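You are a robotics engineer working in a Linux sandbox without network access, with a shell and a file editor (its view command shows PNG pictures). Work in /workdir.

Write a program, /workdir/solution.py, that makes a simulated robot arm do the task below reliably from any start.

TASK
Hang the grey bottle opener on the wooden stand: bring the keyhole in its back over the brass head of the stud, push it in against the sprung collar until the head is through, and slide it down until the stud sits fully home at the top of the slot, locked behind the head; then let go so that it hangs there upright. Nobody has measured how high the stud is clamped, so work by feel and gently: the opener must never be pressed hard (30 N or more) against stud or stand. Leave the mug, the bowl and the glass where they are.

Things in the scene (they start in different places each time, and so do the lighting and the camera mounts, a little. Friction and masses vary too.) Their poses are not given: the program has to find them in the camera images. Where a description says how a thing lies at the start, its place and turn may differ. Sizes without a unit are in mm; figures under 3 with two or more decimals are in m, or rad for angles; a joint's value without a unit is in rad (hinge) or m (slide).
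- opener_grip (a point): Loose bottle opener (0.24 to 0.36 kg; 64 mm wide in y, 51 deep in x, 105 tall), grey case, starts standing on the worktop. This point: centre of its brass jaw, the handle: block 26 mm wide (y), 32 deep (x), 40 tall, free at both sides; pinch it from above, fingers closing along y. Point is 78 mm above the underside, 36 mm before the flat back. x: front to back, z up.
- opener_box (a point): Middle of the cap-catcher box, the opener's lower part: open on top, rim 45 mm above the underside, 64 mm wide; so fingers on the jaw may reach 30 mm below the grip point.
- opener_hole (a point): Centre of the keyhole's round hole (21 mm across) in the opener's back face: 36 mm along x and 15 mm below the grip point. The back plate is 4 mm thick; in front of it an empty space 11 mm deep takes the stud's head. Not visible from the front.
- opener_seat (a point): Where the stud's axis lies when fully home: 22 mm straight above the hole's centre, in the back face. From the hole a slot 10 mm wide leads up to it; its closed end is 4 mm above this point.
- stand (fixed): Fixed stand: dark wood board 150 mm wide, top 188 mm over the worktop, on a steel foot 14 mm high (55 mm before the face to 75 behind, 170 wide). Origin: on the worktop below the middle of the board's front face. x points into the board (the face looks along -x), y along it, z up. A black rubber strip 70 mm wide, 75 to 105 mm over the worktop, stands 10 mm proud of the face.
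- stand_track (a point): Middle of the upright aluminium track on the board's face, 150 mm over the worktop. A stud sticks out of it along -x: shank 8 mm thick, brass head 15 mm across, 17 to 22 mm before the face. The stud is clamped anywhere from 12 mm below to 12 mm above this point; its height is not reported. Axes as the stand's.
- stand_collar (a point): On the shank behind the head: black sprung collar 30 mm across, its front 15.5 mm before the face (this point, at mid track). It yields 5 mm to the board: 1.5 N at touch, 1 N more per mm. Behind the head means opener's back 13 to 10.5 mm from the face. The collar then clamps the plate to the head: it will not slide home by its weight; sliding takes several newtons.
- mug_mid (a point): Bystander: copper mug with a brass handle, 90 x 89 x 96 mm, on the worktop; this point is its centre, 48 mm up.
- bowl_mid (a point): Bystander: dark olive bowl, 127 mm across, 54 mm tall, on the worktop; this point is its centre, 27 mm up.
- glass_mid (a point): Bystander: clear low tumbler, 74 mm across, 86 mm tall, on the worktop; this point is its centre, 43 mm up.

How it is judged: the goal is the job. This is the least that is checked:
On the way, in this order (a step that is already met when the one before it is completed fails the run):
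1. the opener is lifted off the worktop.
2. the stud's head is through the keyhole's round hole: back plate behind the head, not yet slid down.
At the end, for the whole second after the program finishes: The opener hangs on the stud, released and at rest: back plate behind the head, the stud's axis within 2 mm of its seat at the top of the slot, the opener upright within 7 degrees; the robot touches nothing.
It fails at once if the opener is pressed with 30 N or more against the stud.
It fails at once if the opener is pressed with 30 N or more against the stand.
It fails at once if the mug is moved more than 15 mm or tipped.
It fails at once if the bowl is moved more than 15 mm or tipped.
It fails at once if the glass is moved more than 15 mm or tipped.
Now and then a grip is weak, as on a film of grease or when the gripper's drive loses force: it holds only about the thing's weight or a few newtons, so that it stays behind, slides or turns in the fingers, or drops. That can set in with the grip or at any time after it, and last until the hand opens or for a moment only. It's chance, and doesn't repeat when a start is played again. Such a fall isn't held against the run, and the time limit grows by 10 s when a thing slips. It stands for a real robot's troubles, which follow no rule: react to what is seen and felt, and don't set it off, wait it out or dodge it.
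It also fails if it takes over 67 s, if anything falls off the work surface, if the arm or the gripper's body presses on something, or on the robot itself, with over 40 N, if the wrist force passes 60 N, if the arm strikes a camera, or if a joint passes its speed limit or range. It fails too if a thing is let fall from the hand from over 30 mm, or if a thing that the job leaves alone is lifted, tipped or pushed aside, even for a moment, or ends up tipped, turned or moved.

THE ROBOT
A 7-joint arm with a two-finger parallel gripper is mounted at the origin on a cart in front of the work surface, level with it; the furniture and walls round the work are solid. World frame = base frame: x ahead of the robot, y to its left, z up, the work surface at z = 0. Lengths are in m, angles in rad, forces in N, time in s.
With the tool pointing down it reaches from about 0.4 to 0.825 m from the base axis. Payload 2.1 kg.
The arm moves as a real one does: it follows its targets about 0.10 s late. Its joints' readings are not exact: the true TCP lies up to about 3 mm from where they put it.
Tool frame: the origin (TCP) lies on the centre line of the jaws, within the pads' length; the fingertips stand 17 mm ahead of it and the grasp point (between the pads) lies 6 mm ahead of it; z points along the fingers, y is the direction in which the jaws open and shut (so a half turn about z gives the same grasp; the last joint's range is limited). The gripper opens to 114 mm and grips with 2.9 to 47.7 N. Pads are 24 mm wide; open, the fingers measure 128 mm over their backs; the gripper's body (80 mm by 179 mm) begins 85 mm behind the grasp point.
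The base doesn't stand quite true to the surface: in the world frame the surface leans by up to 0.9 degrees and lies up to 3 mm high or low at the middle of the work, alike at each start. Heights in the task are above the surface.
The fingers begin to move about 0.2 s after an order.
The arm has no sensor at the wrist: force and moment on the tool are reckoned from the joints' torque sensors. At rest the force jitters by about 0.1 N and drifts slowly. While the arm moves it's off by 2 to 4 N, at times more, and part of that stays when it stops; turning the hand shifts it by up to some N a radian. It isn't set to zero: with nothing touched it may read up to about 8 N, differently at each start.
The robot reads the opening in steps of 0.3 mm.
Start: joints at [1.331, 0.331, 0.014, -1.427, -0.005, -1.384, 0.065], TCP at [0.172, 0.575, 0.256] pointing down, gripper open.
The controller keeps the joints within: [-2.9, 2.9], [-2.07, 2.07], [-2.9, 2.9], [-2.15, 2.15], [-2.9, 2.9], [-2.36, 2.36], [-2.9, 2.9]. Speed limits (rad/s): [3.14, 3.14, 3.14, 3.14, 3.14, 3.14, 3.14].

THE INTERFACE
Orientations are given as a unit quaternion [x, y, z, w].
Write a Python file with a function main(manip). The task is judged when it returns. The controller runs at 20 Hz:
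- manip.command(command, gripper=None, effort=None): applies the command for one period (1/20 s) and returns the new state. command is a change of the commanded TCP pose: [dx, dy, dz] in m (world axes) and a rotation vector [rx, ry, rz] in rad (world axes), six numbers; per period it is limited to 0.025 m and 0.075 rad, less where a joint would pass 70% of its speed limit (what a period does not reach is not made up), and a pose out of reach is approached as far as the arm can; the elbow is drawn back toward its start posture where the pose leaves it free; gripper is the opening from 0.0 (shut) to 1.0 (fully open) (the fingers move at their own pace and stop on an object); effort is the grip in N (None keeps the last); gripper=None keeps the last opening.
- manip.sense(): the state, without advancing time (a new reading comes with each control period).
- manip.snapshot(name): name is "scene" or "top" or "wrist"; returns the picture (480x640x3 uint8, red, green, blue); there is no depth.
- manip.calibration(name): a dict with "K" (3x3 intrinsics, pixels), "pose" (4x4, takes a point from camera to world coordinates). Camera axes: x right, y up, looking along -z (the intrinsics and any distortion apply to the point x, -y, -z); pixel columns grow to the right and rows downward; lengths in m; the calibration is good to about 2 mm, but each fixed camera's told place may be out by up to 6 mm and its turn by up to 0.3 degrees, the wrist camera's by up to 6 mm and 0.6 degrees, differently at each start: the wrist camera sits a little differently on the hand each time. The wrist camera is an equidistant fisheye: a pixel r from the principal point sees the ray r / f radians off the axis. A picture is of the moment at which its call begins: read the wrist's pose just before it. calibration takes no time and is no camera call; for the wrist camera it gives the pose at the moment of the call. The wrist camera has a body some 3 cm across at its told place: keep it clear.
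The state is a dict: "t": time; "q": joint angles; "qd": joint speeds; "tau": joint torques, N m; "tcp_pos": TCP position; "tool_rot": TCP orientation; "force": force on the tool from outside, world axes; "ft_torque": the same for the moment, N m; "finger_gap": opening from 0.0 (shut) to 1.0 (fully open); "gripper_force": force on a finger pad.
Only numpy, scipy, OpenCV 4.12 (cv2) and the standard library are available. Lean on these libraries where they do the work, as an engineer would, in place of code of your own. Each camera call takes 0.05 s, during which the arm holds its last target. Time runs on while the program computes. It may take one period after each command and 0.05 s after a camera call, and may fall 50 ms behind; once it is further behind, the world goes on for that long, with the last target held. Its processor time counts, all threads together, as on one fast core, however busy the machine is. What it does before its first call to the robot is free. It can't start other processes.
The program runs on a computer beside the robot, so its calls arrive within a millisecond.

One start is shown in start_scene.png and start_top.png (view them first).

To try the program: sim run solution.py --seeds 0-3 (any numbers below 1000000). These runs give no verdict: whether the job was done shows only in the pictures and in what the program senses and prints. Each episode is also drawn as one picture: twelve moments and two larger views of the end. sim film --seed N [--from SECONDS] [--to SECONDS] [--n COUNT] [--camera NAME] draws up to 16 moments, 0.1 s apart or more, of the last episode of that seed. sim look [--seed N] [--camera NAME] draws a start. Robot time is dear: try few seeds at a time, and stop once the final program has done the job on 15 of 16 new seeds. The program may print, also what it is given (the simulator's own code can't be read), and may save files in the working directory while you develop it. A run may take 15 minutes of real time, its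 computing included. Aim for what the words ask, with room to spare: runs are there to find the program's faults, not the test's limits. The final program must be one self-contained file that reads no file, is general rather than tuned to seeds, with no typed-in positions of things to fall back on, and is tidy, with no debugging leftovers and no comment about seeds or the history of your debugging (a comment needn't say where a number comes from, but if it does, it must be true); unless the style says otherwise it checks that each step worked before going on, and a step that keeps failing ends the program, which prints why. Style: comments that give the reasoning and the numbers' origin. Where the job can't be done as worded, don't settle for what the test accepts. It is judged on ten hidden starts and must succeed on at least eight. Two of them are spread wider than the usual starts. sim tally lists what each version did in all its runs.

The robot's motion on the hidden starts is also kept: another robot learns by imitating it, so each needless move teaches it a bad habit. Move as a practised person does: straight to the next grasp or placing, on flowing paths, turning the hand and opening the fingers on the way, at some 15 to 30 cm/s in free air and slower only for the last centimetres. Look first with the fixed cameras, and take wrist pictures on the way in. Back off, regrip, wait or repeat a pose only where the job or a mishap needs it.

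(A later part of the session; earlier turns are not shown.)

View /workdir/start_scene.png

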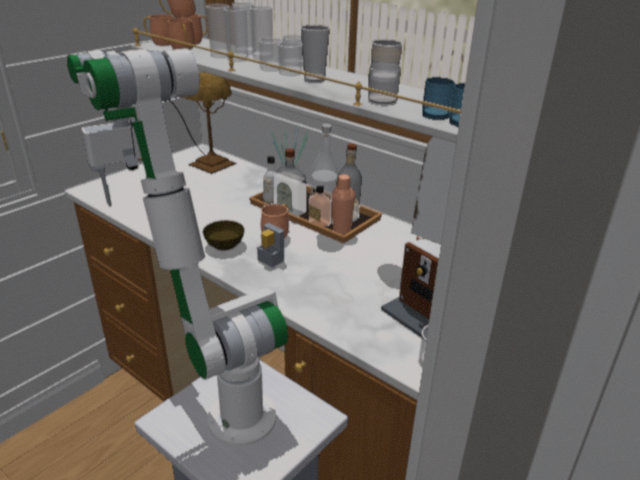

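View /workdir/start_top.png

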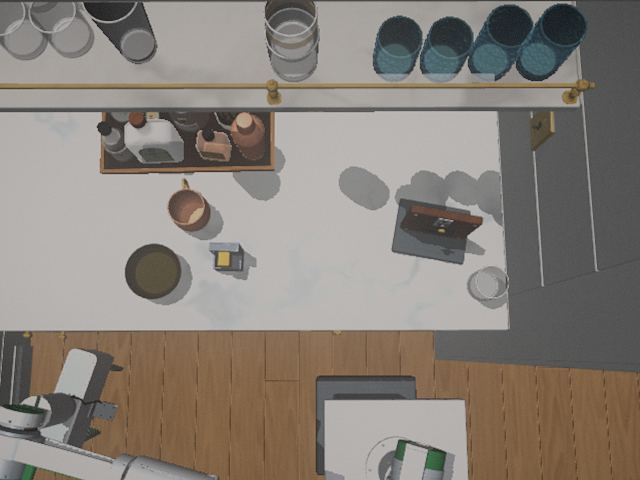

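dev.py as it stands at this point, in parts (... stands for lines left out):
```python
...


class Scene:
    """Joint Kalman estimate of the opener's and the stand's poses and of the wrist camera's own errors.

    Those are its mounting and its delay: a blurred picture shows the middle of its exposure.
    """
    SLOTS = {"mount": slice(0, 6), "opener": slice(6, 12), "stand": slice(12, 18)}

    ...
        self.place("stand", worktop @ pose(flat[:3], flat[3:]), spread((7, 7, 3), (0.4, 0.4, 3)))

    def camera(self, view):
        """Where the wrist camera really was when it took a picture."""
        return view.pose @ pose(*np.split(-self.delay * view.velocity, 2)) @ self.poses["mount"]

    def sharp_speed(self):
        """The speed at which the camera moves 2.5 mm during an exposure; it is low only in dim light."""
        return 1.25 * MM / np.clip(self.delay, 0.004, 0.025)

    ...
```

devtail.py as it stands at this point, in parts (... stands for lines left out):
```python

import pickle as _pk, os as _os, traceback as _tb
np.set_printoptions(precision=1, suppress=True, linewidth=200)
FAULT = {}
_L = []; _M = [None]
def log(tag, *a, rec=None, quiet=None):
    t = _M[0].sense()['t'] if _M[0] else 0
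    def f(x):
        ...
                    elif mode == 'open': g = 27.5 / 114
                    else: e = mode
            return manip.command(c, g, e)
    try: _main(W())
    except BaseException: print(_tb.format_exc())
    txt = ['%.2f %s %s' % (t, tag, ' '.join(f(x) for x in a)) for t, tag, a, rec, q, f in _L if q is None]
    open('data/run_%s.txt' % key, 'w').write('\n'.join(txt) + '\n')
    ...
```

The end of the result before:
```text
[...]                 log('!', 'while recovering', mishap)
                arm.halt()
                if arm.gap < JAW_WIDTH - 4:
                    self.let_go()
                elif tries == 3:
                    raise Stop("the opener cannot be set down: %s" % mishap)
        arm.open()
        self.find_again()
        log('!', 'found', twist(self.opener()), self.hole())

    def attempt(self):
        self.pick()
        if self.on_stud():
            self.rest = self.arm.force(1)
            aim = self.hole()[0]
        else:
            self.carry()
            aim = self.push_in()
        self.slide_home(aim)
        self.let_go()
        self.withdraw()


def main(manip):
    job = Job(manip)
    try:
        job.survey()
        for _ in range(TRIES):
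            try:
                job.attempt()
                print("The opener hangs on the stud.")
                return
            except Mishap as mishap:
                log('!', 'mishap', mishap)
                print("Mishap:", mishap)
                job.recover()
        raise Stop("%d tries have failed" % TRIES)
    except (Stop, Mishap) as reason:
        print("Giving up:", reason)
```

```bash
cd /workdir; cat > src.py <<'E'
"""Hang the bottle opener on the stand's stud.

1. The top camera places opener and stand to about 10 mm.
2. On the way in, wrist pictures are matched against block models of the finger pads (which
   calibrates the camera's mount) and of the opener, and the jaw is pinched.
3. On the way to the stand the same camera follows the opener in the fingers and measures stand
   and stud. As hole and stud are seen by one camera, its errors and the arm's largely cancel.
4. The rest goes by feel: push over the head against the collar (probing if the head meets the
   plate), slide down until the slot's end is felt, let go, and look that it hangs.

A small slip in the fingers is allowed for in the aim. After a large one the opener is stood on
the worktop, or left on the stud, and gripped afresh. One that has toppled is not stood up again.

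Poses are 4x4 matrices in metres. Sizes of parts and positions of the keyhole are in mm. They come
from the task's description unless marked as measured.
"""
import itertools

import cv2
import numpy as np
from scipy.spatial.transform import Rotation

cv2.setNumThreads(1)        # the time of all threads is charged, so more of them gain nothing
MM = 1e-3
DEG = np.pi / 180
inv, norm = np.linalg.inv, np.linalg.norm


class Mishap(Exception):
    """A step did not work, and another try may."""


class Stop(Exception):
    """Another try would not help."""


# ---------------------------------------------------------------- poses

def pose(pos=(0, 0, 0), rotvec=(0, 0, 0)):
    """Transform from a position and a rotation vector."""
    T = np.eye(4)
    T[:3, :3] = Rotation.from_rotvec(np.array(rotvec, float)).as_matrix()
    T[:3, 3] = pos
    return T


def twist(T):
    """Position and rotation vector of a transform, as six numbers."""
    return np.r_[T[:3, 3], Rotation.from_matrix(T[:3, :3]).as_rotvec()]


def nudged(T, d):
    """T moved by six such numbers in its own axes."""
    return T @ pose(d[:3], d[3:])


def moved(T, d):
    """T moved by six such numbers in world axes, turning about its own origin."""
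    result = pose(rotvec=d[3:]) @ T
    result[:3, 3] = T[:3, 3] + d[:3]
    return result


def difference(a, b):
    """The d for which moved(b, d) is a."""
    return np.r_[a[:3, 3] - b[:3, 3], twist(a @ inv(b))[3:]]


def shift(x=0.0, y=0.0, z=0.0):
    """Pure translation, in mm."""
    T = np.eye(4)
    T[:3, 3] = x * MM, y * MM, z * MM
    return T


def apply(T, points):
    return points @ T[:3, :3].T + T[:3, 3]


def spread(mm, degrees):
    """Six standard deviations of a pose."""
    return np.r_[np.broadcast_to(mm, 3) * MM, np.broadcast_to(degrees, 3) * DEG]


def grid(xs, ys, zs):
    """All combinations of the coordinates given in mm, as points in m."""
    return np.array(list(itertools.product(xs, ys, zs))) * MM


# ---------------------------------------------------------------- the job's numbers

PERIOD = 0.05           # s
LAG = 0.09              # s by which the arm follows its targets (measured)
FULL_GAP = 114.0
JAW_WIDTH = 26.0
OPEN_GAP = 56.0         # 15 mm either side of the jaw, and the fingers hardly wider than the case
GRIP_FORCE = 45.0       # N, near the gripper's 47.7, as the slide levers on the jaw
BUMP_FORCE = 13.0       # N of sudden change; free motion gives up to 7.5 (measured)

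GRIP_HEIGHT = 78.0      # the opener's frame is at its grip point, this far over its underside
HOLE = shift(36, 0, -15)
SLOT = 22.0             # from the hole's centre to the seat
# The tool in the opener's frame. The fingertips reach 23 of the 30 mm allowed below the grip point, and
# the fingers' sides are 2 mm from the case: if the grip weakens, the opener wedges instead of swinging out.
GRASP = pose((3.5 * MM, 0, -6 * MM), (np.pi, 0, 0))
CARRY_HEIGHT = 115.0    # of the underside; the tallest bystander, the mug, is 96

HEAD_X = -19.5          # middle of the stud's head in the stand's frame
TRACK_HEIGHT = 150.0
# Depths of the opener's back in that frame: the head begins at -22, and behind it is -13 to -10.5.
STANDOFF = -27.0
PUSHED_IN = -11.7
# Forces in N. The reading wanders by about 2 while the arm creeps, and 30 is forbidden.
BLOCKED = 6.0           # before the collar is reached there should be none
COLLAR_STOP = 10.5      # the collar, fully in, gives 6.5
END_STOP = 4.5          # rise over the sliding drag that marks the slot's end
SLIDE_LIMIT = 13.0      # the drag itself is 1 to 5 (measured)
# Where to feel for the hole, (y, z) from where the stud was seen: in steps within the head's 3 mm
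# of play either way, then over all of the track's 12 mm.
PROBES = [(0, 0), (0, 3), (0, -3), (3, 0), (-3, 0), (0, 7), (0, -7), (0, 11), (0, -11)]
# Slips that are borne, (mm, degrees). Just off the worktop a fresh grip is cheap. In the air, 12 mm still
# leaves 30 of the jaw's 40 between the pads. With the head in the hole the opener cannot fall.
SLIP_AT_LIFT, SLIP_IN_AIR, SLIP_ON_HEAD = (4, 5), (12, 13), (16, 20)
TRIES = 5               # one takes some 10 of the 67 s


# ---------------------------------------------------------------- shapes

# Mixes of red, green and blue in which a part stands out from what is round it.
YELLOWNESS = np.float32([0.5, 0.5, -1])
GREENNESS = np.float32([-2, 4, -2])
PALENESS = np.float32([0, 0.3, 0.5])


class Block:
    """A box, given by its spans, with its edges sampled every `step` for matching against a picture."""
    NORMALS = np.vstack([-np.eye(3), np.eye(3)])

    def __init__(self, x, y, z, radius=0.0, tint=None, step=3.0):
        self.lo, self.hi = np.array([x, y, z]).T * MM
        self.radius, self.tint, self.step = radius * MM, tint, step
        core = np.r_[self.lo + self.radius, self.hi - self.radius]      # the box within the rounded edges
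        self.planes = core * np.repeat([-1, 1], 3)
        points, tangents, faces = [], [], []
        for f, g in itertools.combinations(range(6), 2):
            if f % 3 == g % 3:
                continue
            axis = 3 - f % 3 - g % 3
            length = core[axis + 3] - core[axis]
            count = max(1, int(length / (step * MM)))
            p = np.empty((count, 3))
            p[:, f % 3], p[:, g % 3] = core[f], core[g]
            p[:, axis] = core[axis] + length * (np.arange(count) + 0.5) / count
            points.append(p)
            tangents += [np.eye(3)[axis]] * count
            faces += [(f, g)] * count
        self.points, self.tangents, self.faces = np.vstack(points), np.array(tangents), np.array(faces)

    def edges(self, eye):
        """Edge points that face the eye, with their tangents and outward directions."""
        facing = (self.NORMALS @ eye > self.planes)[self.faces]
        # A rounded edge, or one within a single tint, is sharp only where it is the outline.
        only_outline = self.radius > 0 or self.tint is not None
        keep = facing[:, 0] != facing[:, 1] if only_outline else facing.any(1)
        p, t = self.points[keep], self.tangents[keep]
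        out = np.cross(t, p - eye)
        out /= norm(out, axis=1, keepdims=True) + 1e-12
        out[np.sum(out * self.NORMALS[self.faces[keep]].sum(1), 1) < 0] *= -1
        return p + self.radius * out, t, out

    def hides(self, eye, points):
        """Which of the sight lines from the eye pass through the box."""
        margin = (-0.3 if self.radius else 0.3) * MM        # a sharp box also swallows the seams on its faces
        with np.errstate(divide="ignore", invalid="ignore"):
            a = (self.lo - margin - eye) / (points - eye)
            b = (self.hi + margin - eye) / (points - eye)
        return np.minimum(a, b).max(1) < np.minimum(np.maximum(a, b).min(1), 1)


class Head:
    """The stud's head about its centre, seen from above and in front: a short brass cylinder along x."""
    tint, step = YELLOWNESS, 3.0
    RADIUS, HALF = 7.4 * MM, 2.3 * MM       # 15 by 5 mm, less a little for its rounded corners

    def edges(self, eye):
        """As Block.edges: the near side of the back rim, the far side of the front rim, and both flanks."""
        arc, side = np.linspace(-55, 55, 15) * DEG, np.full(8, 90 * DEG)
        a = np.arctan2(eye[1], eye[2]) + np.r_[arc, arc + np.pi, side, -side]
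        flank = np.linspace(-0.65, 0.65, 8)
        x = np.r_[np.ones(15), -np.ones(15), flank, flank][:, None] * (1, 0, 0)
        radial = np.c_[0 * a, np.sin(a), np.cos(a)]
        on_rim = np.abs(x[:, :1]) == 1
        tangent = np.where(on_rim, np.cross(radial, (1, 0, 0)), (1, 0, 0))
        return self.RADIUS * radial + self.HALF * x, tangent, np.where(on_rim, x, radial)

    def hides(self, eye, points):
        return np.zeros(len(points), bool)


def pads(gap):
    """The two green finger pads in the tool's frame (measured in wrist pictures)."""
    half = gap / 2
    return [Block((-11, 11), y, (-41, 16), tint=GREENNESS, step=2)
            for y in ((half, half + 2.5), (-half - 2.5, -half))]


def hand(gap):
    """Roughly what hides things from the wrist camera: both tapering fingers and the gripper's body."""
    half = gap / 2
    fingers = [Block((-12, 12), y, z, step=1e3) for thick, z in ((9, (-25, 17)), (14, (-80, -25)))
               for y in ((half, half + thick), (-half - thick, -half))]
    return fingers + [Block((-40, 38), (-90, 90), (-140, -118), step=1e3)]


# Case, cap box and brass jaw. The fronts of case and box and the jaw's rounding are measured in wrist pictures.
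OPENER = [Block((17.3, 36), (-32, 32), (-78, 27)),
          Block((-14, 17.3), (-32, 32), (-78, -33)),
          Block((-16, 17.3), (-13, 13), (-20, 20), radius=2, tint=YELLOWNESS, step=2)]
# The board's thickness, the track's size and the roundings are measured likewise.
BOARD = [Block((0, 18), (-75, 75), (4, 188), radius=3),
         Block((-2.3, 0), (-15, 15), (118, 182), tint=PALENESS, step=1.2)]
STAND = BOARD + [Block((-55, 75), (-85, 85), (0, 14), radius=3, step=6)]
HEAD = [Head()]


# ---------------------------------------------------------------- pictures

class View:
    """One picture with its camera, and the matching of models (lists of shapes) against it."""

    def __init__(self, rgb, calibration, fisheye):
        self.rgb = cv2.GaussianBlur(rgb, (3, 3), 0.6).astype(np.float32)
        self.K, self.pose, self.fisheye = calibration["K"], calibration["pose"], fisheye
        self.tool = self.gap = self.velocity = None     # of hand and camera at that moment; the arm fills them in
        self.smear = 0.0        # motion blur of the thing being matched, as a standard deviation in pixels
        self.screens = []       # (pose in the camera's frame, blocks) of what is in the way

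    def project(self, p):
        """Pixels of points in the camera's frame."""
        x, y, depth = p[..., 0], -p[..., 1], -p[..., 2]
        if self.fisheye:
            r = np.sqrt(x * x + y * y) + 1e-9
            scale = np.arctan2(r, depth) / r
        else:
            scale = 1 / depth
        return np.stack([x * scale, y * scale], -1) * self.K[0, 0] + self.K[:2, 2]

    def at_height(self, px, z):
        """World point at height z that is seen at a pixel."""
        u, v = (np.asarray(px) - self.K[:2, 2]) / self.K[0, 0]
        r = np.hypot(u, v) + 1e-9
        ray = self.pose[:3, :3] @ (u, -v, -r / np.tan(r) if self.fisheye else -1)
        return self.pose[:3, 3] + ray * (z - self.pose[2, 3]) / ray[2]

    def inside(self, px, border):
        return np.all((px > border) & (px < np.array(self.rgb.shape[1::-1]) - 1 - border), axis=-1)

    def colours(self, px):
        return cv2.remap(self.rgb, px.astype(np.float32), None, cv2.INTER_LINEAR, borderMode=cv2.BORDER_REPLICATE)

    def visible_edges(self, model, T):
        """Unhidden edge samples of a model at camera pose T: points, pixels, outward normals and tints."""
        eye = inv(T)[:3, 3]
        parts = [shape.edges(eye) for shape in model]
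        p, tangent, out = (np.vstack(column) for column in zip(*parts))
        owner = np.repeat(np.arange(len(model)), [len(part[0]) for part in parts])
        tint = np.float32([np.zeros(3) if shape.tint is None else shape.tint for shape in model])[owner]
        seen = apply(T, p)
        px = self.project(seen)
        keep = self.inside(px, 4)
        for i, shape in enumerate(model):
            keep &= (owner == i) | ~shape.hides(eye, p)
        for screen, blocks in self.screens:
            back = inv(screen)
            there = apply(back, seen)
            for block in blocks:
                keep &= ~block.hides(back[:3, 3], there)
        along = self.project(apply(T, p + MM * tangent)) - px
        # Thin foreshortened edges to a sample every 3 pixels, so that each counts by its length in the picture.
        run = np.cumsum(np.minimum(norm(along, axis=1) * np.array([shape.step for shape in model])[owner] / 3, 1))
        keep &= np.diff(np.floor(run + 1e-6), prepend=0) > 0
        normal = along[:, ::-1] * (1, -1) / (norm(along, axis=1, keepdims=True) + 1e-9)
        normal[np.sum(normal * (self.project(apply(T, p + MM * out)) - px), 1) < 0] *= -1
        return p[keep], px[keep], normal[keep], tint[keep]

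    @staticmethod
    def contrast(step, brightness, tint):
        """Size of a colour step (inner less outer side) for the brightness; a tint must be on the inner side."""
        tinted = np.maximum(np.einsum("nsc,nc->ns", step, tint), 0)
        plain = np.sqrt(np.einsum("nsc,nsc->ns", step, step) / 3)
        return np.where(tint.any(1)[:, None], tinted, plain) / (brightness + 20)

    @staticmethod
    def edginess(contrast):
        """0 to 1. It saturates, so that many fair edges beat a few strong ones."""
        return contrast / (contrast + 0.12)

    def search(self, model, poses, offsets):
        """The best of the poses, each moved by each of the offsets (camera axes), and its score."""
        best, best_score = poses[0], 0.0
        for T in poses:
            p, _, normal, tint = self.visible_edges(model, T)
            if len(p) < 20:
                continue
            thin = slice(None, None, len(p) // 120 + 1)
            px = self.project((apply(T, p[thin])[:, None] + offsets).astype(np.float32))
            across = 1.5 * normal[thin, None]
            inner, outer = self.colours(px - across), self.colours(px + across)
            brightness = (inner + outer) @ np.full(3, 1 / 6, np.float32)
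            score = self.edginess(self.contrast(inner - outer, brightness, tint[thin])).mean(0)
            i = np.argmax(score)
            if score[i] > best_score:
                best, best_score = pose(offsets[i]) @ T, score[i]
        return best, best_score

    def measure(self, px, normal, tint, reach):
        """How far along its normal each edge really lies, preferring `reach` pixels, and how far to trust that."""
        # The colour is sampled every half pixel and compared 1 pixel either side, more if it is smeared.
        extra = round(2 * self.smear)
        count, lag = int(4 * reach) + 3 + extra, 4 + 2 * extra
        s = np.arange(-count, count + 1) / 2
        profile = self.colours(px[:, None] + s[:, None] * normal[:, None])
        if extra:
            profile = cv2.GaussianBlur(profile, (4 * extra + 1, 1), extra, borderType=cv2.BORDER_REPLICATE)
        step = self.contrast(profile[:, :-lag] - profile[:, lag:], profile.mean((1, 2))[:, None], tint)
        left, mid, right, s = step[:, :-2], step[:, 1:-1], step[:, 2:], s[3 + extra:-3 - extra]
        trust = ((mid >= left) & (mid > right) & (mid > 0.05)) * self.edginess(mid)
        pick = np.arange(len(px)), np.argmax(trust * np.exp(-0.5 * (s / reach) ** 2), axis=1)
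        a, b, c = left[pick], mid[pick], right[pick]
        top = 0.25 * (a - c) / np.minimum(a - 2 * b + c, -1e-6)       # of the parabola through the three
        return s[pick[1]] + np.clip(top, -0.5, 0.5), trust[pick]

    def fit(self, model, T, sigma, reaches=(4, 2, 1.5)):
        """Refine camera pose T on the edges; returns it, its covariance and the share of edges found.

        sigma is how far T may be out, in the model's axes. A true fit finds 0.7 to 1 of the edges (measured).
        """
        guess, prior = T, np.diag(sigma ** -2.0)
        for reach in reaches:
            p, px, normal, tint = self.visible_edges(model, T)
            if len(p) < 20:
                return guess, inv(prior), 0.0
            found, trust = self.measure(px, normal, tint, reach)
            # How far each edge moves across itself for each of the six small motions.
            axes = np.eye(3)[:, None]
            motions = np.concatenate([np.tile(axes, (1, len(p), 1)), np.cross(axes, p)])
            J = np.sum((self.project(apply(T, p + 1e-5 * motions)) - px) * normal, axis=2).T / 1e-5
            before, move = twist(inv(guess) @ T), np.zeros(6)
            for scale in reach * np.array([1, 0.6, 0.4, 0.3]):      # tightening Cauchy weights shed shadows' edges
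                w = trust / (1 + ((found - J @ move) / scale) ** 2)
                information = (J.T * w) @ J + prior
                move = np.linalg.solve(information, (J.T * w) @ found - prior @ before)
            T = nudged(T, move)
        slack = max(1, self.smear)
        return T, inv(information) * slack ** 2, np.mean((trust > 0) & (np.abs(found - J @ move) < slack))

    def patches(self, hues, saturation, values):
        """Centre, the two ends of the long axis, and area of each patch of a colour, in pixels."""
        hsv = cv2.cvtColor(self.rgb.astype(np.uint8), cv2.COLOR_RGB2HSV)
        mask = cv2.inRange(hsv, (hues[0], saturation, values[0]), (hues[1], 255, values[1]))
        mask = cv2.morphologyEx(mask, cv2.MORPH_CLOSE, np.ones((3, 3), np.uint8))
        for contour in cv2.findContours(mask, cv2.RETR_LIST, cv2.CHAIN_APPROX_SIMPLE)[0]:
            area = cv2.contourArea(contour)
            if area > 30:
                a, b, c, _ = cv2.boxPoints(cv2.minAreaRect(contour))
                centre, half = (a + c) / 2, max(b - a, c - b, key=norm) / 2
                yield centre, (centre - half, centre + half), area


def reachable(point):
    """In front of the robot and within its reach of 0.4 to 0.825 m, with some slack."""
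    return point[0] > 0.25 and 0.33 < norm(point[:2]) < 0.86


def best_fit(view, model, candidates, offsets, sigma):
    """World pose of the model from the best of several groups of world poses, or None."""
    to_camera = inv(view.pose)
    offsets = offsets @ to_camera[:3, :3].T
    found = [view.search(model, [to_camera @ T for T in poses], offsets) for poses in candidates]
    if not found:
        return None
    T, score = max(found, key=lambda result: result[1])
    T, _, share = view.fit(model, T, sigma)
    log('best_fit', [round(float(f[1]), 2) for f in found], share)
    # The real things score 0.6 or more, look-alikes up to 0.54 (measured).
    return view.pose @ T if score > 0.55 and share > 0.5 else None


def find_stand(view):
    """The board is a dark red-brown patch, 150 mm long or more with its face; it faces the robot's side."""
    candidates = []
    for centre, ends, _ in view.patches((0, 14), 55, (15, 135)):
        middle = view.at_height(centre, 0.15) * (1, 1, 0)
        along = view.at_height(ends[1], 0.15) - view.at_height(ends[0], 0.15)
        if reachable(middle) and 0.12 < norm(along) < 0.25:
            inward = np.cross(along, (0, 0, 1))
            inward *= np.sign(inward @ middle)
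            yaw = np.arctan2(inward[1], inward[0])
            candidates.append([pose(middle, (0, 0, yaw + turn * DEG)) for turn in range(-12, 13, 3)])
    steps = np.arange(-32, 33, 4)
    return best_fit(view, STAND, candidates, grid(steps, steps, [0]), spread((8, 8, 3), (0.5, 0.5, 4)))


def find_opener(view):
    """The standing opener's jaw is a stout brass patch, 26 by 32 mm or longer where its side shows."""
    candidates = []
    for centre, ends, area in view.patches((16, 32), 85, (65, 255)):
        jaw = view.at_height(centre, 0.09)
        length = norm(view.at_height(ends[1], 0.09) - view.at_height(ends[0], 0.09))
        if reachable(jaw) and 0.022 < length < 0.06 and area > 0.4 * norm(ends[1] - ends[0]) ** 2:
            jaw[2] = GRIP_HEIGHT * MM
            candidates.append([pose(jaw, (0, 0, yaw * DEG)) for yaw in range(-180, 180, 10)])
    steps = np.arange(-6, 7, 2)
    return best_fit(view, OPENER, candidates, grid(steps, steps, [0]), spread((5, 5, 3), (0.5, 0.5, 6)))


def fit_held(view, guess):
    """View.fit for the opener in the fingers. Grey on a dark ground can mislead, so the jaw's front must agree."""
    T, cov, share = view.fit(OPENER, guess, spread((2, 1, 2), (0.7, 2, 0.7)))
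    _, px, normal, tint = view.visible_edges(OPENER, T)
    front = tint.any(1) & (normal[:, 1] > 0.8)
    if not front.any():
        return T, cov, 0.0
    px, normal = px[front], normal[front]
    # Any contrast counts here: the floor beyond may be as yellow as the brass.
    found, trust = view.measure(px, normal, 0 * tint[front], 1.5)
    brass = view.colours((px - 4 * normal)[None])[0] @ YELLOWNESS > 15
    return T, cov, share * min(1, 0.2 + np.mean(brass & (np.abs(found) < 1.5) & (trust > 0.3)))


# ---------------------------------------------------------------- estimates

class Scene:
    """Joint Kalman estimate of the opener's and the stand's poses and of the wrist camera's own errors.

    Those are its mounting and its delay: a picture taken on the move shows the middle of its exposure.
    """
    SLOTS = {"mount": slice(0, 6), "opener": slice(6, 12), "stand": slice(12, 18)}
    DELAY = 18

    def __init__(self):
        self.poses = {"mount": np.eye(4)}       # the told mount is out by up to 6 mm and 0.6 degrees
        self.delay = 0.008                      # s; from 1 ms in bright light to 17 in dim (measured)
        self.cov = np.diag(np.r_[np.tile(spread(3.5, 0.35), 3), 0.007] ** 2)
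        self.stud = np.array([HEAD_X, 0, TRACK_HEIGHT]) * MM        # the head's centre in the stand's frame
        self.stud_cov = np.diag(np.array([0.3, 0.3, 12]) * MM) ** 2

    def place(self, name, T, sigma):
        """Start a thing's estimate anew."""
        slot = self.SLOTS[name]
        self.poses[name] = T
        self.cov[slot] = self.cov[:, slot] = 0
        self.cov[slot, slot] = np.diag(sigma ** 2)

    def rough(self, name):
        """Whether it has yet to be seen by the wrist camera."""
        slot = self.SLOTS[name]
        return self.cov[slot, slot][:2, :2].trace() > (6 * MM) ** 2

    def level_stand(self):
        """The stand is on the same worktop as the opener, whose lean has been seen from close by."""
        worktop = self.poses["opener"] @ shift(z=-GRIP_HEIGHT)
        flat = twist(inv(worktop) @ self.poses["stand"]) * (1, 1, 0, 0, 0, 1)
        self.place("stand", nudged(worktop, flat), spread((7, 7, 3), (0.4, 0.4, 3)))

    def stud_frame(self):
        """The stand's axes, placed where the stud's axis meets the board's face."""
        return self.poses["stand"] @ pose(self.stud) @ shift(-HEAD_X)

    def camera(self, view):
        """Where the wrist camera really was when it took a picture."""
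        return nudged(view.pose, -self.delay * view.velocity) @ self.poses["mount"]

    def sharp_speed(self):
        """The speed at which the camera moves 2.5 mm during an exposure; it is low only in dim light."""
        return 1.25 * MM / np.clip(self.delay, 0.004, 0.025)

    def update(self, name, velocity, expected, measured, cov):
        """Take in a pose measured in the camera's frame; name None is the hand, which moves with the camera."""
        back = inv(expected)
        R = back[:3, :3]
        H = np.zeros((6, len(self.cov)))
        H[:, :6] = -np.block([[R, np.cross(back[:3, 3], R.T).T], [np.zeros((3, 3)), R]])
        noise = cov + np.diag(spread(0.3, 0.1) ** 2)        # the models are not exact
        if name:
            slot = self.SLOTS[name]
            H[:, slot] = np.eye(6)
            H[:, self.DELAY] = drift = -H[:, :6] @ velocity
            noise += np.outer(drift, drift) * (0.3 * self.delay) ** 2       # nor is the velocity
            # The error of the arm's readings changes as it moves, so the newest picture counts most.
            self.cov[slot, slot] += np.diag(spread(0.5, 0.05) ** 2)
        gain = self.cov @ H.T @ inv(H @ self.cov @ H.T + noise)
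        change = gain @ twist(back @ measured)
        self.cov -= gain @ H @ self.cov
        self.delay += change[self.DELAY]
        self.poses = {key: nudged(T, change[self.SLOTS[key]]) for key, T in self.poses.items()}

    def observe(self, view, name, model):
        """Match a model in a wrist picture and update; returns its camera pose and covariance, or None."""
        if name:
            expected = inv(self.camera(view)) @ self.poses[name]
            # The exposure lasts twice the delay, and things are some 0.2 m from the camera.
            sweep = 2 * self.delay * norm(view.velocity[:3]) / 0.2 * view.K[0, 0]
            view.smear = np.clip(0.3 * (sweep - 1), 0, 3)
        else:
            expected = inv(view.pose @ self.poses["mount"]) @ view.tool
        in_frame = view.inside(view.project(apply(expected, np.vstack([block.points for block in model]))), 4)
        if in_frame.mean() < 0.6:
            return None
        sigma = spread(4, (0.7, 0.7, 2) if name == "stand" else 2)
        T, cov, share = view.fit(model, expected, sigma)
        rough = name and self.rough(name)
        if rough or share < 0.8:        # it may be further off than the edges can be followed
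            steps = np.arange(-10, 11) * (2 if rough else 1)
            guess, _ = view.search(model, [expected], grid(steps, steps, [-5, 0, 5]))
            T, cov, share = max((T, cov, share), view.fit(model, guess, sigma), key=lambda fit: fit[2])
        log('observe', name, share, twist(inv(expected) @ T), self.delay * 1e3, rec=(view, model, T))
        if share < 0.65:
            return None
        self.update(name, view.velocity, expected, T, cov)
        return T, cov

    def observe_stud(self, view, stand, stand_cov):
        """Place the head on the stand as the same picture shows it; views at a slant give its height."""
        expected = stand @ pose(self.stud)
        # From behind the head, the collar overlaps it.
        if inv(expected)[0, 3] > 0 or not view.inside(view.project(expected[:3, 3]), 22):
            return
        track = np.arange(-14, 15) + TRACK_HEIGHT - self.stud[2] / MM
        T, score = view.search(HEAD, [expected], grid([-0.7, 0, 0.7], [-0.7, 0, 0.7], track) @ stand[:3, :3].T)
        T, cov, share = view.fit(HEAD, T, spread((3, 3, 10), 0.01), reaches=(2, 1.5))
        if score > 0.55 and share > 0.55:
            lever = np.hstack([np.eye(3), np.cross(np.eye(3), self.stud).T])    # stand's error -> error at the stud
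            noise = cov[:3, :3] + lever @ stand_cov @ lever.T + np.eye(3) * (0.2 * MM) ** 2
            gain = self.stud_cov @ inv(self.stud_cov + noise)
            self.stud += gain @ ((inv(stand) @ T)[:3, 3] - self.stud)
            self.stud_cov -= gain @ self.stud_cov
        log('stud', score, share, self.stud / MM, np.sqrt(self.stud_cov[2, 2]) / MM)


class Grip:
    """The opener's pose in the wrist camera's frame while it is in the fingers."""

    def __init__(self, guess, view):
        self.pose = self.first = guess
        self.cov = np.diag(spread(1.5, 1) ** 2)
        self.unseen = 0         # pictures in a row in which it was not made out
        self.follow(view)
        self.first = self.pose

    def follow(self, view):
        T, cov, share = fit_held(view, self.pose)
        # Between flat pads it can only slide along them and turn about their normal: search near, then far.
        for enough, around, turns, forward, up, keep in (
                (0.7, self.pose, range(-4, 5, 2), np.arange(-3, 3.1, 0.75), np.arange(-6, 4, 1.5), 1),
                (0.55, self.first, range(-12, 33, 4), np.arange(-9, 10, 1.5), np.arange(-34, 9, 2), 3)):
            if share < enough:
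                slides = grid(forward, [0], up) @ around[:3, :3].T
                guesses = [view.search(OPENER, [around @ pose(rotvec=(0, a * DEG, 0))], slides) for a in turns]
                fits = [fit_held(view, guess) for guess, _ in sorted(guesses, key=lambda g: -g[1])[:keep]]
                T, cov, share = max([(T, cov, share)] + fits, key=lambda fit: fit[2])
        log('track', share, twist(inv(self.first) @ T), np.sqrt(np.diag(cov)), _M[0].sense()['gripper_force'], rec=(view, OPENER, T))
        if share < 0.55:
            self.unseen += 1
            return
        self.unseen = 0
        # Average the pictures while it sits still, but believe the newest when it differs by 5 sigma.
        d = twist(inv(self.pose) @ T)
        self.cov += np.diag(spread(0.2, 0.15) ** 2)
        if d @ np.linalg.solve(self.cov + cov, d) > 25:
            self.cov += np.diag(spread(5, 5) ** 2)
        gain = self.cov @ inv(self.cov + cov)
        self.cov -= gain @ self.cov
        self.pose = nudged(self.pose, gain @ d)

    def check(self, limits):
        """Raise if it has slipped by more than the limits (mm, degrees) since the fingers closed."""
        if self.unseen > 2:
            raise Mishap("the opener cannot be seen in the fingers")
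        d = twist(inv(self.first) @ self.pose)
        slid, turned = norm(d[:3]) / MM, norm(d[3:]) / DEG
        if slid > limits[0] or turned > limits[1]:
            raise Mishap("the opener slid %.0f mm and turned %.0f degrees in the fingers" % (slid, turned))


# ---------------------------------------------------------------- motion

def rounded(points):
    """A path of straight legs joined by parabolas, which take half of each leg but at most 100 mm."""
    t = np.linspace(0, 1, 16)[:, None]
    path = [points[:1]]
    for before, corner, after in zip(points, points[1:], points[2:]):
        a, b = (leg * min(0.5, 0.1 / (norm(leg[:3]) + 1e-9)) for leg in (before - corner, after - corner))
        path.append(corner + (1 - t) ** 2 * a + t ** 2 * b)
    return np.vstack(path + [points[-1:]])


def tool_pose(state):
    return pose(state["tcp_pos"], Rotation.from_quat(state["tool_rot"]).as_rotvec())


class Arm:
    """Makes the tool follow a reference pose, and takes pictures on the move."""
    WEIGHTS = np.repeat([1, 0.2], 3)    # a radian counts as 0.2 m of path, which keeps turns under 1.5 rad/s

    def __init__(self, manip):
        self.manip = manip
        self.states = [manip.sense()] * 10      # the last ten periods', newest last
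        self.tool = self.ref = self.sent = tool_pose(self.states[-1])
        self.refs = [self.ref] * 10
        self.trim = np.zeros(6)     # what must be added to the reference for the readings to meet it
        self.opening = OPEN_GAP
        self.speed = 0.0
        self.since_picture = 0

    @property
    def gap(self):
        return self.states[-1]["finger_gap"] * FULL_GAP

    def force(self, periods=2):
        return np.mean([state["force"] for state in self.states[-periods:]], axis=0)

    def empty(self):
        return self.opening == 0 and self.gap < JAW_WIDTH - 4

    def drive_weak(self):
        return max(state["gripper_force"] for state in self.states[-4:]) < 0.7 * GRIP_FORCE

    def step(self, ref, free=True):
        """One control period towards ref. Only a free hand is trimmed: in contact that would wind up force."""
        d = difference(moved(ref, self.trim), self.sent)
        d /= max(1, norm(d[:3]) / 0.025, norm(d[3:]) / 0.075)       # the controller's limits for one period
        self.states = self.states[1:] + [self.manip.command(d, self.opening / FULL_GAP, GRIP_FORCE)]
        self.refs = self.refs[1:] + [ref]
        self.tool, self.ref, self.sent = tool_pose(self.states[-1]), ref, moved(self.sent, d)
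        self.since_picture += 1
        if free:
            times = [state["t"] for state in self.states[-4:]]
            errors = np.array([difference(T, self.tool) for T in self.refs[-4:]])
            error = [np.interp(times[-1] - LAG, times, column) for column in errors.T]
            # Joint friction causes brief errors of some mm, which the clipping keeps from being learned.
            self.trim += 0.12 * np.clip(error, -spread(1.5, 0.2), spread(1.5, 0.2))
        log('step', quiet=(self.states[-1], ref, self.trim.copy()))

    def picture(self, name="wrist"):
        now, before = self.manip.sense(), self.states[-2]
        calibration = self.manip.calibration(name)
        view = View(self.manip.snapshot(name), calibration, fisheye=name == "wrist")
        view.tool, view.gap = tool_pose(now), now["finger_gap"] * FULL_GAP
        earlier = tool_pose(before) @ inv(view.tool) @ view.pose
        view.velocity = twist(inv(earlier) @ view.pose) / max(now["t"] - before["t"], PERIOD)
        self.since_picture = 0
        log('picture', quiet=view)
        return view

    def unload(self):
        """Stop pressing: stay where the hand is."""
        self.speed = 0.0
        self.step(self.tool, free=False)

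    def travel(self, plan, watch=None, top=0.27, brake=0.35, end=0.0, sharp=None, free=True):
        """Flow through the corner poses plan(), which may change on the way.

        watch is given a wrist picture after every fourth period; if it raises, the hand first slows to a halt.
        top, end and sharp() are speeds: the highest, the last, and the highest over the last 110 mm.
        brake is the deceleration, in m/s^2.
        """
        start = self.ref

        def corners():
            return np.array([np.zeros(6)] + [difference(T, start) for T in plan()])

        points, u, trouble = corners(), 0.0, None
        while True:
            wanted = points if trouble else corners()
            points = points + 0.4 * (wanted - points)       # a new estimate bends the path, without a jump
            path = rounded(points)
            us = np.linspace(0, 1, len(path))
            lengths = np.r_[0, np.cumsum(norm(np.diff(path, axis=0) * self.WEIGHTS, axis=1) + 1e-9)]
            done = np.interp(u, us, lengths)
            left = lengths[-1] - done
            # A picture holds the target for one period: the steps either side of it share that time.
            dt = PERIOD * (1.5 if watch and self.since_picture in (0, 3) else 1)
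            self.speed = min(top, self.speed + (-1.5 if trouble else 0.7) * dt, np.sqrt(end ** 2 + 2 * brake * left))
            if sharp:
                self.speed = min(self.speed, np.sqrt(sharp() ** 2 + 0.7 * max(0, left - 0.11)))
            if trouble and self.speed <= 0:
                self.speed = 0.0
                raise trouble
            u = np.interp(done + self.speed * dt, lengths, us)
            self.step(moved(start, np.array([np.interp(u, us, column) for column in path.T])), free)
            if free and norm(self.force() - np.mean([s["force"] for s in self.states[:6]], axis=0)) > BUMP_FORCE:
                self.unload()
                raise Mishap("the hand ran into something")
            if self.empty():
                trouble = Mishap("the opener has left the fingers")
            if watch and self.since_picture >= 4 and not trouble:
                try:
                    watch(self.picture())
                except Mishap as mishap:
                    trouble = mishap
            if u >= 1 and not trouble and norm(wanted[-1, :3] - points[-1, :3]) < 0.5 * MM:
                self.speed = end
                return

    def close(self):
        """Shut the fingers and wait until they press, or meet."""
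        self.opening, self.speed = 0.0, 0.0
        for _ in range(30):
            before = self.gap
            self.step(self.ref, free=self.gap > JAW_WIDTH + 8)
            pressing = self.gap < JAW_WIDTH + 8 and self.states[-1]["gripper_force"] > 2
            if abs(self.gap - before) < 0.4 and (pressing or self.gap < 5):
                return

    def open(self):
        """Open the fingers and wait until they are clear of the jaw."""
        self.opening, self.speed = OPEN_GAP, 0.0
        for _ in range(30):
            if self.gap > JAW_WIDTH + 12:
                return
            self.step(self.ref, free=False)
        raise Stop("the fingers do not open")


# ---------------------------------------------------------------- the job

class Job:
    def __init__(self, manip):
        self.arm = Arm(manip)
        self.scene = Scene()
        self.told_mount = inv(self.arm.tool) @ manip.calibration("wrist")["pose"]
        self.pads_seen = 0
        self.overview = None        # the top camera's picture of the start
        self.home = None            # the opener's pose at the start: a free place, and the worktop's plane
        self.stood = None           # its pose when it was last gripped
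        self.grip = None            # while it is in the hand
        self.rest = None            # the force reading before the opener touches anything

    # -- where things are

    def camera_on_tool(self):
        return self.told_mount @ self.scene.poses["mount"]

    def opener(self):
        if self.grip is None:
            return self.scene.poses["opener"]
        return self.arm.tool @ self.camera_on_tool() @ self.grip.pose

    def hole(self, opener=None):
        """The keyhole's centre from the stud's root, mm; x is minus the back's distance from the face."""
        return (inv(self.scene.stud_frame()) @ (self.opener() if opener is None else opener) @ HOLE)[:3, 3] / MM

    def hole_at(self, x, y, z):
        """The opener's pose, square to the board, for which hole() is that."""
        return self.scene.stud_frame() @ shift(x, y, z) @ inv(HOLE)

    def clearance(self):
        """Height of the opener's underside over the worktop, mm."""
        return (inv(self.home) @ self.opener())[2, 3] / MM

    def on_stud(self):
        """The head is inside the opener, and from 5 mm down the slot's shoulders hold it."""
        x, y, z = self.hole()
        return x > -16.5 and abs(y) < 4 and -SLOT - 5 < z < -5

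    def tool_for(self, opener):
        """Tool pose that brings the held opener to a world pose."""
        return opener @ inv(self.camera_on_tool() @ self.grip.pose)

    def felt(self):
        """Force on the held opener in the stand's axes."""
        return (self.arm.force() - self.rest) @ self.scene.poses["stand"][:3, :3]

    def way_in(self, place):
        """Opener poses that lead from carrying height over a place to the stud's axis, 20 mm before the head."""
        x, side, _ = self.hole(place)
        high = GRIP_HEIGHT + (HOLE[2, 3] - self.scene.stud[2]) / MM + CARRY_HEIGHT
        # From 110 mm out the camera, which rides 40 mm ahead of the opener's back, sees the stud at a slant.
        # That corner leans toward the place so as to round the board's end. The descent comes late, to pass
        # over the glass, yet leaves a straight run in which the joints' friction settles.
        return [self.hole_at(-110, 0.3 * (side + np.sign(side) * max(x, 0)), high),
                self.hole_at(-56, 0, high / 2), self.hole_at(-42, 0, 0)]

    # -- looking

    def screened(self, view, by_opener=False):
        """The view, leaving out the edges that the hand hides, and the board or else the held opener."""
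        board = inv(self.scene.camera(view)) @ self.scene.poses["stand"]
        view.screens = [(inv(self.camera_on_tool()), hand(view.gap)),
                        (self.grip.pose, OPENER) if by_opener else (board, BOARD)]
        return view

    def see_opener(self, view):
        return self.scene.observe(self.screened(view), "opener", OPENER) is not None

    def track(self, view):
        if self.arm.empty():
            raise Mishap("the opener has left the fingers")
        self.grip.follow(self.screened(view))

    # -- the steps

    def survey(self):
        """Find stand and opener with the top camera, whose calibration is good to about 10 mm on the worktop."""
        for _ in range(3):
            self.overview = self.arm.picture("top")
            found = {"stand": find_stand(self.overview), "opener": find_opener(self.overview)}
            missing = [name for name, T in found.items() if T is None]
            if not missing:
                for name, T in found.items():
                    log('survey', name, twist(T))
                    self.scene.place(name, T, spread((7, 7, 4), (0.7, 0.7, 3)))
                self.stood = found["opener"]
                return
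        raise Stop("the top camera shows no " + " and no ".join(missing))

    def pick(self):
        """Come down on the jaw, correcting the aim with wrist pictures, and pinch it."""
        scene, arm = self.scene, self.arm
        start = arm.ref
        away = twist(inv(scene.poses["opener"] @ GRASP) @ start)
        aside, height, turn = norm(away[:2]) / MM, -away[2] / MM, norm(away[3:]) / DEG

        def watch(view):
            if self.pads_seen < 3 and abs(view.gap - OPEN_GAP) < 1:
                self.pads_seen += scene.observe(view, None, pads(view.gap)) is not None
            distance = norm((scene.poses["opener"] @ GRASP - view.tool)[:3, 3])
            if distance < 0.25:     # from further off it is small and at the picture's rim
                self.see_opener(view)
            if distance < 0.11 and scene.rough("opener"):
                raise Mishap("the wrist camera does not find the opener where it was expected")

        def plan():
            grasp = scene.poses["opener"] @ GRASP
            if height < 45 and aside < 9 and turn < 25:         # still astride the jaw
                return [grasp]
            # The fingertips reach the case's top 50 mm above the grasp. They pass it plumb and 6 mm clear,
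            # and close in on its front only at the end.
            over = min(130, 75 + aside + turn)
            rise = [shift(z=over - height) @ start] if height < 60 else []
            return rise + [grasp @ shift(-4.5, 0, -over), grasp @ shift(-4.5, 0, -24), grasp]

        arm.travel(plan, watch)
        log('at grasp', twist(inv(scene.poses["opener"] @ GRASP) @ arm.tool), twist(scene.poses['mount']), twist(scene.poses['opener']))
        self.stood = scene.poses["opener"]
        if self.home is None:
            self.home = self.stood
            scene.level_stand()
        arm.close()
        if abs(arm.gap - JAW_WIDTH) > 3:
            raise Mishap("the fingers closed to %.0f mm, not on the jaw" % arm.gap)
        # The pads centre and square the jaw, which gives the first guess of how it sits.
        sits = twist(GRASP @ inv(arm.tool) @ self.stood) * (1, 0, 1, 0, 1, 0)
        self.grip = Grip(nudged(inv(GRASP @ self.camera_on_tool()), sits), self.screened(arm.picture()))

    def carry(self):
        """Lift the opener and swing it round to just before the stud, measuring stand and stud on the way."""
        scene, arm = self.scene, self.arm
        x, side, _ = self.hole()
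        # If it has fallen right under the stud, it must come out as it goes up.
        out = min(0, -45 - x) if abs(side) < 60 and x < 0 else 0
        lifted = shift(*scene.poses["stand"][:3, 0] * out) @ shift(z=CARRY_HEIGHT + 10) @ arm.ref

        def watch(view):
            self.track(view)
            lifting = norm((self.opener() - self.stood)[:2, 3]) < 15 * MM
            self.grip.check(SLIP_AT_LIFT if lifting else SLIP_IN_AIR)
            if lifting and arm.drive_weak():
                raise Mishap("the fingers have lost their force")
            stand = scene.observe(self.screened(view, by_opener=True), "stand", STAND)
            if stand is not None:
                scene.observe_stud(view, *stand)
            elif scene.rough("stand") and not lifting and norm(self.hole()) < 70:
                raise Mishap("the wrist camera does not find the stand where it was expected")

        def plan():
            return [lifted] + [self.tool_for(T) for T in self.way_in(self.stood) + [self.hole_at(STANDOFF, 0, 0)]]

        arm.travel(plan, watch, brake=0.12, end=0.02, sharp=scene.sharp_speed)
        self.rest = arm.force(4)

    def creep(self, aim, free):
        """One period of slow motion of the keyhole to aim, with a look at the grip every few periods."""
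        arm = self.arm
        d = difference(self.tool_for(self.hole_at(*aim)), arm.ref)
        # After a slip the hand eases over to its new place, at most 2 mm and 1 degree a period.
        arm.step(moved(arm.ref, d / max(1, norm(d[:3]) / (2 * MM), norm(d[3:]) / DEG)), free)
        if arm.since_picture >= 4:
            self.track(arm.picture())
        log('creep', np.array(aim), self.hole(), self.felt())

    def probe(self, y, z):
        """Push the hole at (y, z) over the head and against the collar; returns the depth aimed at, or None."""
        x, waited = STANDOFF, 0
        while True:
            depth, *off = self.hole() - (0, y, z)
            push = -self.felt()[0]
            self.grip.check(SLIP_IN_AIR if depth < -20.5 else SLIP_ON_HEAD)
            # The arm coasts on by some 0.6 mm (measured).
            if depth > PUSHED_IN - 0.6 or (depth > -14 and push > COLLAR_STOP):
                return x
            if push > (BLOCKED if depth < -17 else COLLAR_STOP + 2) or x > 0:
                log('!', 'blocked', depth, push)
                return None
            if depth < -22.5 and norm(off) > 1.2 and waited < 16:
                waited += 1         # the head has only 3 mm of play: line up before they meet
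            else:
                x += 1.0 if depth < -14 else 0.6        # mm a period
            self.creep((x, y, z), free=depth < -22 and push < 3)

    def push_in(self):
        """Get the head through the hole, feeling for it if need be; returns the depth aimed at."""
        probes = list(PROBES)
        for _ in range(len(probes) + 2):
            (y, z), before = probes[0], self.grip.pose
            x = self.probe(y, z)
            if x is not None:
                self.scene.stud += np.array([0, y, z]) * MM
                return x
            self.arm.unload()
            self.arm.travel(lambda: [self.tool_for(self.hole_at(STANDOFF, y, z))], self.track, top=0.05, free=False)
            # A miss that comes of a slip says nothing against that spot.
            if norm((inv(before @ HOLE) @ self.grip.pose @ HOLE)[:3, 3]) < 2 * MM:
                probes.append(probes.pop(0))
        raise Mishap("the head did not go through the hole anywhere along the track")

    def slide_home(self, x):
        """Slide down with the collar held in until the slot's end is felt; x is the depth aimed at so far."""
        y, z = 0.0, self.hole()[2]
        heights, drags = [], []
        while True:
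            (depth, aside, height), (push, sideways, drag) = self.hole(), self.felt() * (-1, 1, 1)
            heights.append(height)
            drags.append(drag)
            # The end is a rise in force together with a halt, near where it should be. Either alone is friction.
            halted = len(heights) > 4 and heights[-3] - height < 0.45
            near_end = height < 4.5 - SLOT
            if halted and near_end and drag > max(np.median(drags[-12:]), 0) + END_STOP:
                break
            if drag > SLIDE_LIMIT or z < -SLOT - 10:
                break
            # The arm gives about 0.3 mm a newton (measured), so the aim has to lead the depth that is wanted.
            x += np.clip(0.2 * (PUSHED_IN - depth), -0.3, 0.3) if push < COLLAR_STOP else -0.2
            # Joint friction pulls it aside as the motion turns downward; in the slot, the slot's sides steer.
            y = np.clip(y + (-0.3 * aside if abs(sideways) < 2.5 else 0.05 * sideways), -3, 3)
            z -= 0.6 if near_end or drag > 7 else 1.1       # mm a period
            self.creep((x, y, z), free=False)
            self.grip.check(SLIP_ON_HEAD)
        log('!', 'stop', height, drag, np.median(drags[-12:]), depth, push)
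        if abs(height + SLOT) > 4.5 or heights[max(-3, -len(heights))] - height > 1:
            self.arm.unload()
            raise Mishap("the slide did not come to rest at the slot's end, but %.0f mm down" % -height)
        # The slot's end tells the stud's height better than any picture.
        self.scene.stud[2] += (height + SLOT) * MM

    def let_go(self):
        """Take the load off and open the fingers."""
        self.scene.place("opener", self.opener(), spread(3, 3))
        self.grip = None
        self.arm.ref = self.arm.tool
        self.arm.open()

    def withdraw(self):
        """Leave upward and away from the board, checking on the way that the opener hangs home."""
        scene = self.scene
        clear = shift(*scene.poses["stand"][:3, 0] * -25) @ shift(z=60) @ self.arm.ref
        seen = []
        self.arm.travel(lambda: [clear], lambda view: seen.append(self.see_opener(view)))
        lean = np.arccos(min(1, self.opener()[:3, 2] @ scene.poses["stand"][:3, 2])) / DEG
        log('hung', self.hole(), lean, seen)
        # The seat has been felt; from above, a picture can only confirm the height to some 2 mm.
        if not (any(seen) and self.on_stud() and self.hole()[2] < 3 - SLOT and lean < 6):
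            raise Mishap("once let go, the opener was not seen hanging home")

    def attempt(self):
        self.pick()
        if self.on_stud():
            self.rest = self.arm.force(1)
            depth = self.hole()[0]
        else:
            self.carry()
            depth = self.push_in()
        self.slide_home(depth)
        self.let_go()
        self.withdraw()

    # -- mishaps

    def free_place(self, above):
        """The first spot of bare worktop on the line from under a pose back to the opener's starting place."""
        line = (inv(self.home) @ above)[:3, 3] * (1, 1, 0)
        view = self.overview
        grey = cv2.GaussianBlur(view.rgb.min(2), (0, 0), 0.8)
        # Whatever stands there is dark, coloured or, like the glass, has edges; marble has only soft veins.
        busy = (cv2.morphologyEx(grey, cv2.MORPH_GRADIENT, np.ones((3, 3))) > 10) | (grey < 90)
        footprint = grid(range(-40, 61, 2), range(-56, 57, 2), [-GRIP_HEIGHT])      # with 24 mm all round
        for share in np.linspace(1, 0.1, 10):
            place = self.home @ pose(line * share)
            x, y, _ = self.hole(place)
            if x > -60 and abs(y) < 190:        # the gripper's body, 179 mm wide, would come down on the board
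                continue
            px = view.project(apply(inv(view.pose) @ place, footprint))
            if view.inside(px, 1).all() and not busy[tuple(np.round(px[:, ::-1]).astype(int).T)].any():
                return place
        return self.home

    def set_down(self):
        """Stand the held opener on the worktop, leaving the stand by the way it came."""
        arm = self.arm
        x, y, z = self.hole()
        corners = []
        if norm((self.opener() - self.stood)[:2, 3]) < 25 * MM:
            place = self.stood
        elif x > -90 and abs(y) < 60:
            if x > -30:         # off the head gently, by the middle of the hole if it is through
                off = [self.hole_at(x, 0, 0)] if x > -20 and z < -2 else []
                off.append(self.hole_at(-34, y, 0 if x > -20 else z))
                arm.travel(lambda: [self.tool_for(T) for T in off], self.track, top=0.03, free=False)
            corners = self.way_in(self.home)[1::-1]
            place = self.free_place(corners[-1])
        else:
            place = self.free_place(self.opener())
        corners += [place @ shift(z=(inv(place) @ (corners[-1] if corners else self.opener()))[2, 3] / MM), place]
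        log('!', 'set down', [twist(T)[:3] / MM for T in corners])
        # If it cannot be seen, it may hang lower than is thought.
        arm.travel(lambda: [self.tool_for(T) for T in corners], self.track,
                   top=0.04 if self.grip.unseen else 0.22, brake=0.2)

    def find_again(self):
        """Look for the loose opener: where it was let go or last stood, then all round, then from higher up."""
        scene, arm = self.scene, self.arm
        guesses = [scene.poses["opener"], self.stood]
        for _ in range(3):
            view = arm.picture()
            for guess in guesses:
                scene.place("opener", guess, spread(6, 4))
                # Standing on the stand's foot it is 14 mm up.
                if self.see_opener(view) and (self.on_stud() or self.opener()[2, 3] < (GRIP_HEIGHT + 20) * MM):
                    return
            view.pose = scene.camera(view)
            found = find_opener(view)
            if found is None:
                found = find_opener(arm.picture("top"))
            if found is not None:
                scene.place("opener", found, spread((7, 7, 8), (2, 2, 3)))
                return
            # From 0.27 m the wrist camera sees half a metre of worktop; moving back also clears the top camera's view.
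            higher = pose((0, 0, 0.27 - arm.ref[2, 3])) @ arm.ref
            back = pose((self.stood - higher)[:3, 3] * (0.6, 0.6, 0)) @ higher
            arm.travel(lambda: [higher, back])
        raise Stop("the opener is neither standing nor hanging anywhere in sight")

    def recover(self):
        """Get back to a known state: the opener at rest on the worktop or the stud, and the hand open."""
        arm = self.arm
        for _ in range(3):
            if self.grip is None or arm.empty():
                break
            try:
                self.track(arm.picture())
                if not self.on_stud() and self.clearance() > 3:
                    self.set_down()
                self.let_go()
            except Mishap as mishap:
                log('!', 'while recovering', mishap)
                print("While setting the opener down:", mishap)
        if self.grip is not None and not arm.empty():
            raise Stop("the opener cannot be set down")
        self.grip = None
        arm.open()
        self.find_again()
        log('!', 'found', twist(self.opener()), self.hole())


def main(manip):
    job = Job(manip)
    try:
        job.survey()
        for _ in range(TRIES):
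            try:
                job.attempt()
                print("The opener hangs on the stud.")
                return
            except Mishap as mishap:
                log('!', 'mishap', mishap)
                print("Mishap:", mishap)
                job.recover()
        raise Stop("%d tries have failed" % TRIES)
    except (Stop, Mishap) as reason:
        print("Giving up:", reason)
E
cat > build.sh <<'E'
cat src.py devtail.py > dev.py
grep -v -E "^ *log\(" src.py > solution.py
E
python3 - <<'E'
t=open('devtail.py').read()
t=t.replace("    try: _main(W())\n",'''    if key in BIAS:
        orig = Job.push_in
        def push_in(self):
            self.scene.stud += np.array(BIAS[key]) * MM
            return orig(self)
        Job.push_in = push_in
    try: _main(W())
''').replace("FAULT = {}\n","FAULT = {}\nBIAS = {}\n")
open('devtail.py','w').write(t)
E
sh build.sh; python3 t2.py | cut -c1-200; awk 'length>120' solution.py
sed -e "s/^FAULT = {}/FAULT = {'0.2006':(2.9,3.0,999),'0.1826':('open',2.75,14)}/" -e "s/^BIAS = {}/BIAS = {'0.1886':(0,0,5),'0.1762':(0,4,0)}/" dev.py > fault.py; sim run fault.py --seeds 7,11,12,13,100
```

```text
[array([565., -75.,  -7.]), array([486., 141.,   4.])] 0.07 0.19 [([0.2, 0.72], np.float64(0.7974683544303798))]
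[array([605., -69.,   5.]), array([531., 155.,  -3.])] 0.07 0.37 [([0.14, 0.28, 0.72, 0.34], np.float64(0.8873239436619719))]
[array([626.,  15., -24.]), array([401., 211.,  20.])] 0.08 0.31 [([0.22, 0.71, 0.37], np.float64(0.9027777777777778))]
[array([542., -35.,  -8.]), array([444., 309.,   8.])] 0.11 0.13 [([0.75], np.float64(0.8333333333333334))]
[array([565.,  79.,   3.]), array([470., 305., -22.])] 0.08 0.20 [([0.66, 0.34], np.float64(0.6973684210526315))]
[array([517., -30., -12.]), array([568., 397.,  -8.])] 0.08 0.13 [([0.76], np.float64(0.8470588235294118))]
[array([520., -12.,  -6.]), array([439., 253., -10.])] 0.06 0.28 [([0.23, 0.76, 0.35], np.float64(0.8026315789473685))]
[array([564., -15.,   9.]), array([525., 289.,  -0.])] 0.10 0.32 [([0.16, 0.26, 0.26, 0.77, 0.35], np.float64(0.7777777777777778))]
[array([636., -61., -30.]), array([533., 217.,  17.])] 0.05 0.08 [([0.65], np.float64(0.7283950617283951))]
[array([516.,  18., -32.]), array([353., 381.,  -7.])] 0.04 0.18 [([0.23, 0.27, 0.72], np.float64(0.7894736842105263))]
[array([467., 102., -11.]), array([394., 378., -25.])] 0.04 0.13 [([0.69, 0.36], np.float64(0.7887323943661971))]
[array([631.,  62., -25.]), array([482., 397.,  -9.])] 0.05 0.06 [([0.7], np.float64(0.6419753086419753))]
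seed 7: ran (14.17 s, 0.23 s of it while the program computed)
  peaks (forces smoothed over 0.04 s; joint_speed as a share of its limit): {'wrist_N': 12.76, 'joint_speed': 0.24}
  printed:
    Mishap: the fingers have lost their force
    The opener hangs on the stud.
    0.2006
    3.00 ! FAULT 2.90
    3.70 ! mishap the fingers have lost their force
    3.75 ! set down [array([543. , 358.3, 102.2]), array([543.3, 358.2,  76.2])]
    4.70 ! found [542.1 360.1  76.3][-0.4 -0.6 -8.2] [ -7.9 430.2 -86.8]
    11.65 ! stop -22.30 8.62 2.52 -10.76 3.48
    12.65 hung [-12.8  -0.8 -22.4] 1.82 [True, True, True]
seed 11: ran (12.49 s, 0.59 s of it while the program computed)
  peaks (forces smoothed over 0.04 s; joint_speed as a share of its limit): {'wrist_N': 9.58, 'joint_speed': 0.33}
  printed:
    The opener hangs on the stud.
    0.1886
    9.98 ! stop -25.96 9.45 2.91 -11.25 8.32
    10.98 hung [-12.7   0.3 -22.3] 0.80 [True, True, True]
seed 12: ran (11.72 s, 0.37 s of it while the program computed)
  peaks (forces smoothed over 0.04 s; joint_speed as a share of its limit): {'wrist_N': 8.84, 'joint_speed': 0.27}
  printed:
    The opener hangs on the stud.
    0.1826
    2.78 ! FAULT open
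    9.13 ! stop -21.15 7.86 2.47 -10.90 6.54
    10.13 hung [-12.5  -0.  -23.2] 0.89 [True, True, True]
seed 13: ran (12.08 s, 0.58 s of it while the program computed)
  peaks (forces smoothed over 0.04 s; joint_speed as a share of its limit): {'wrist_N': 12.74, 'joint_speed': 0.24}
  printed:
    The opener hangs on the stud.
    0.1762
    9.33 ! stop -21.21 9.20 4.29 -11.14 5.79
    10.33 hung [-12.6  -3.8 -22.5] 2.92 [True, True, True]
seed 100: ran (12.42 s, 0.47 s of it while the program computed)
  peaks (forces smoothed over 0.04 s; joint_speed as a share of its limit): {'wrist_N': 11.31, 'joint_speed': 0.27}
  printed:
    The opener hangs on the stud.
    0.1940
    9.86 ! stop -22.71 9.01 3.30 -10.98 5.85
    10.86 hung [-12.2  -0.3 -22.6] 1.58 [True, True, True]
seed 7 drawn, picture: /workdir/pics/film_52_7.png
seed 11 drawn, picture: /workdir/pics/film_52_11.png
seed 12 drawn, picture: /workdir/pics/film_52_12.png
seed 13 drawn, picture: /workdir/pics/film_52_13.png
seed 100 drawn, picture: /workdir/pics/film_52_100.png
5 run
```

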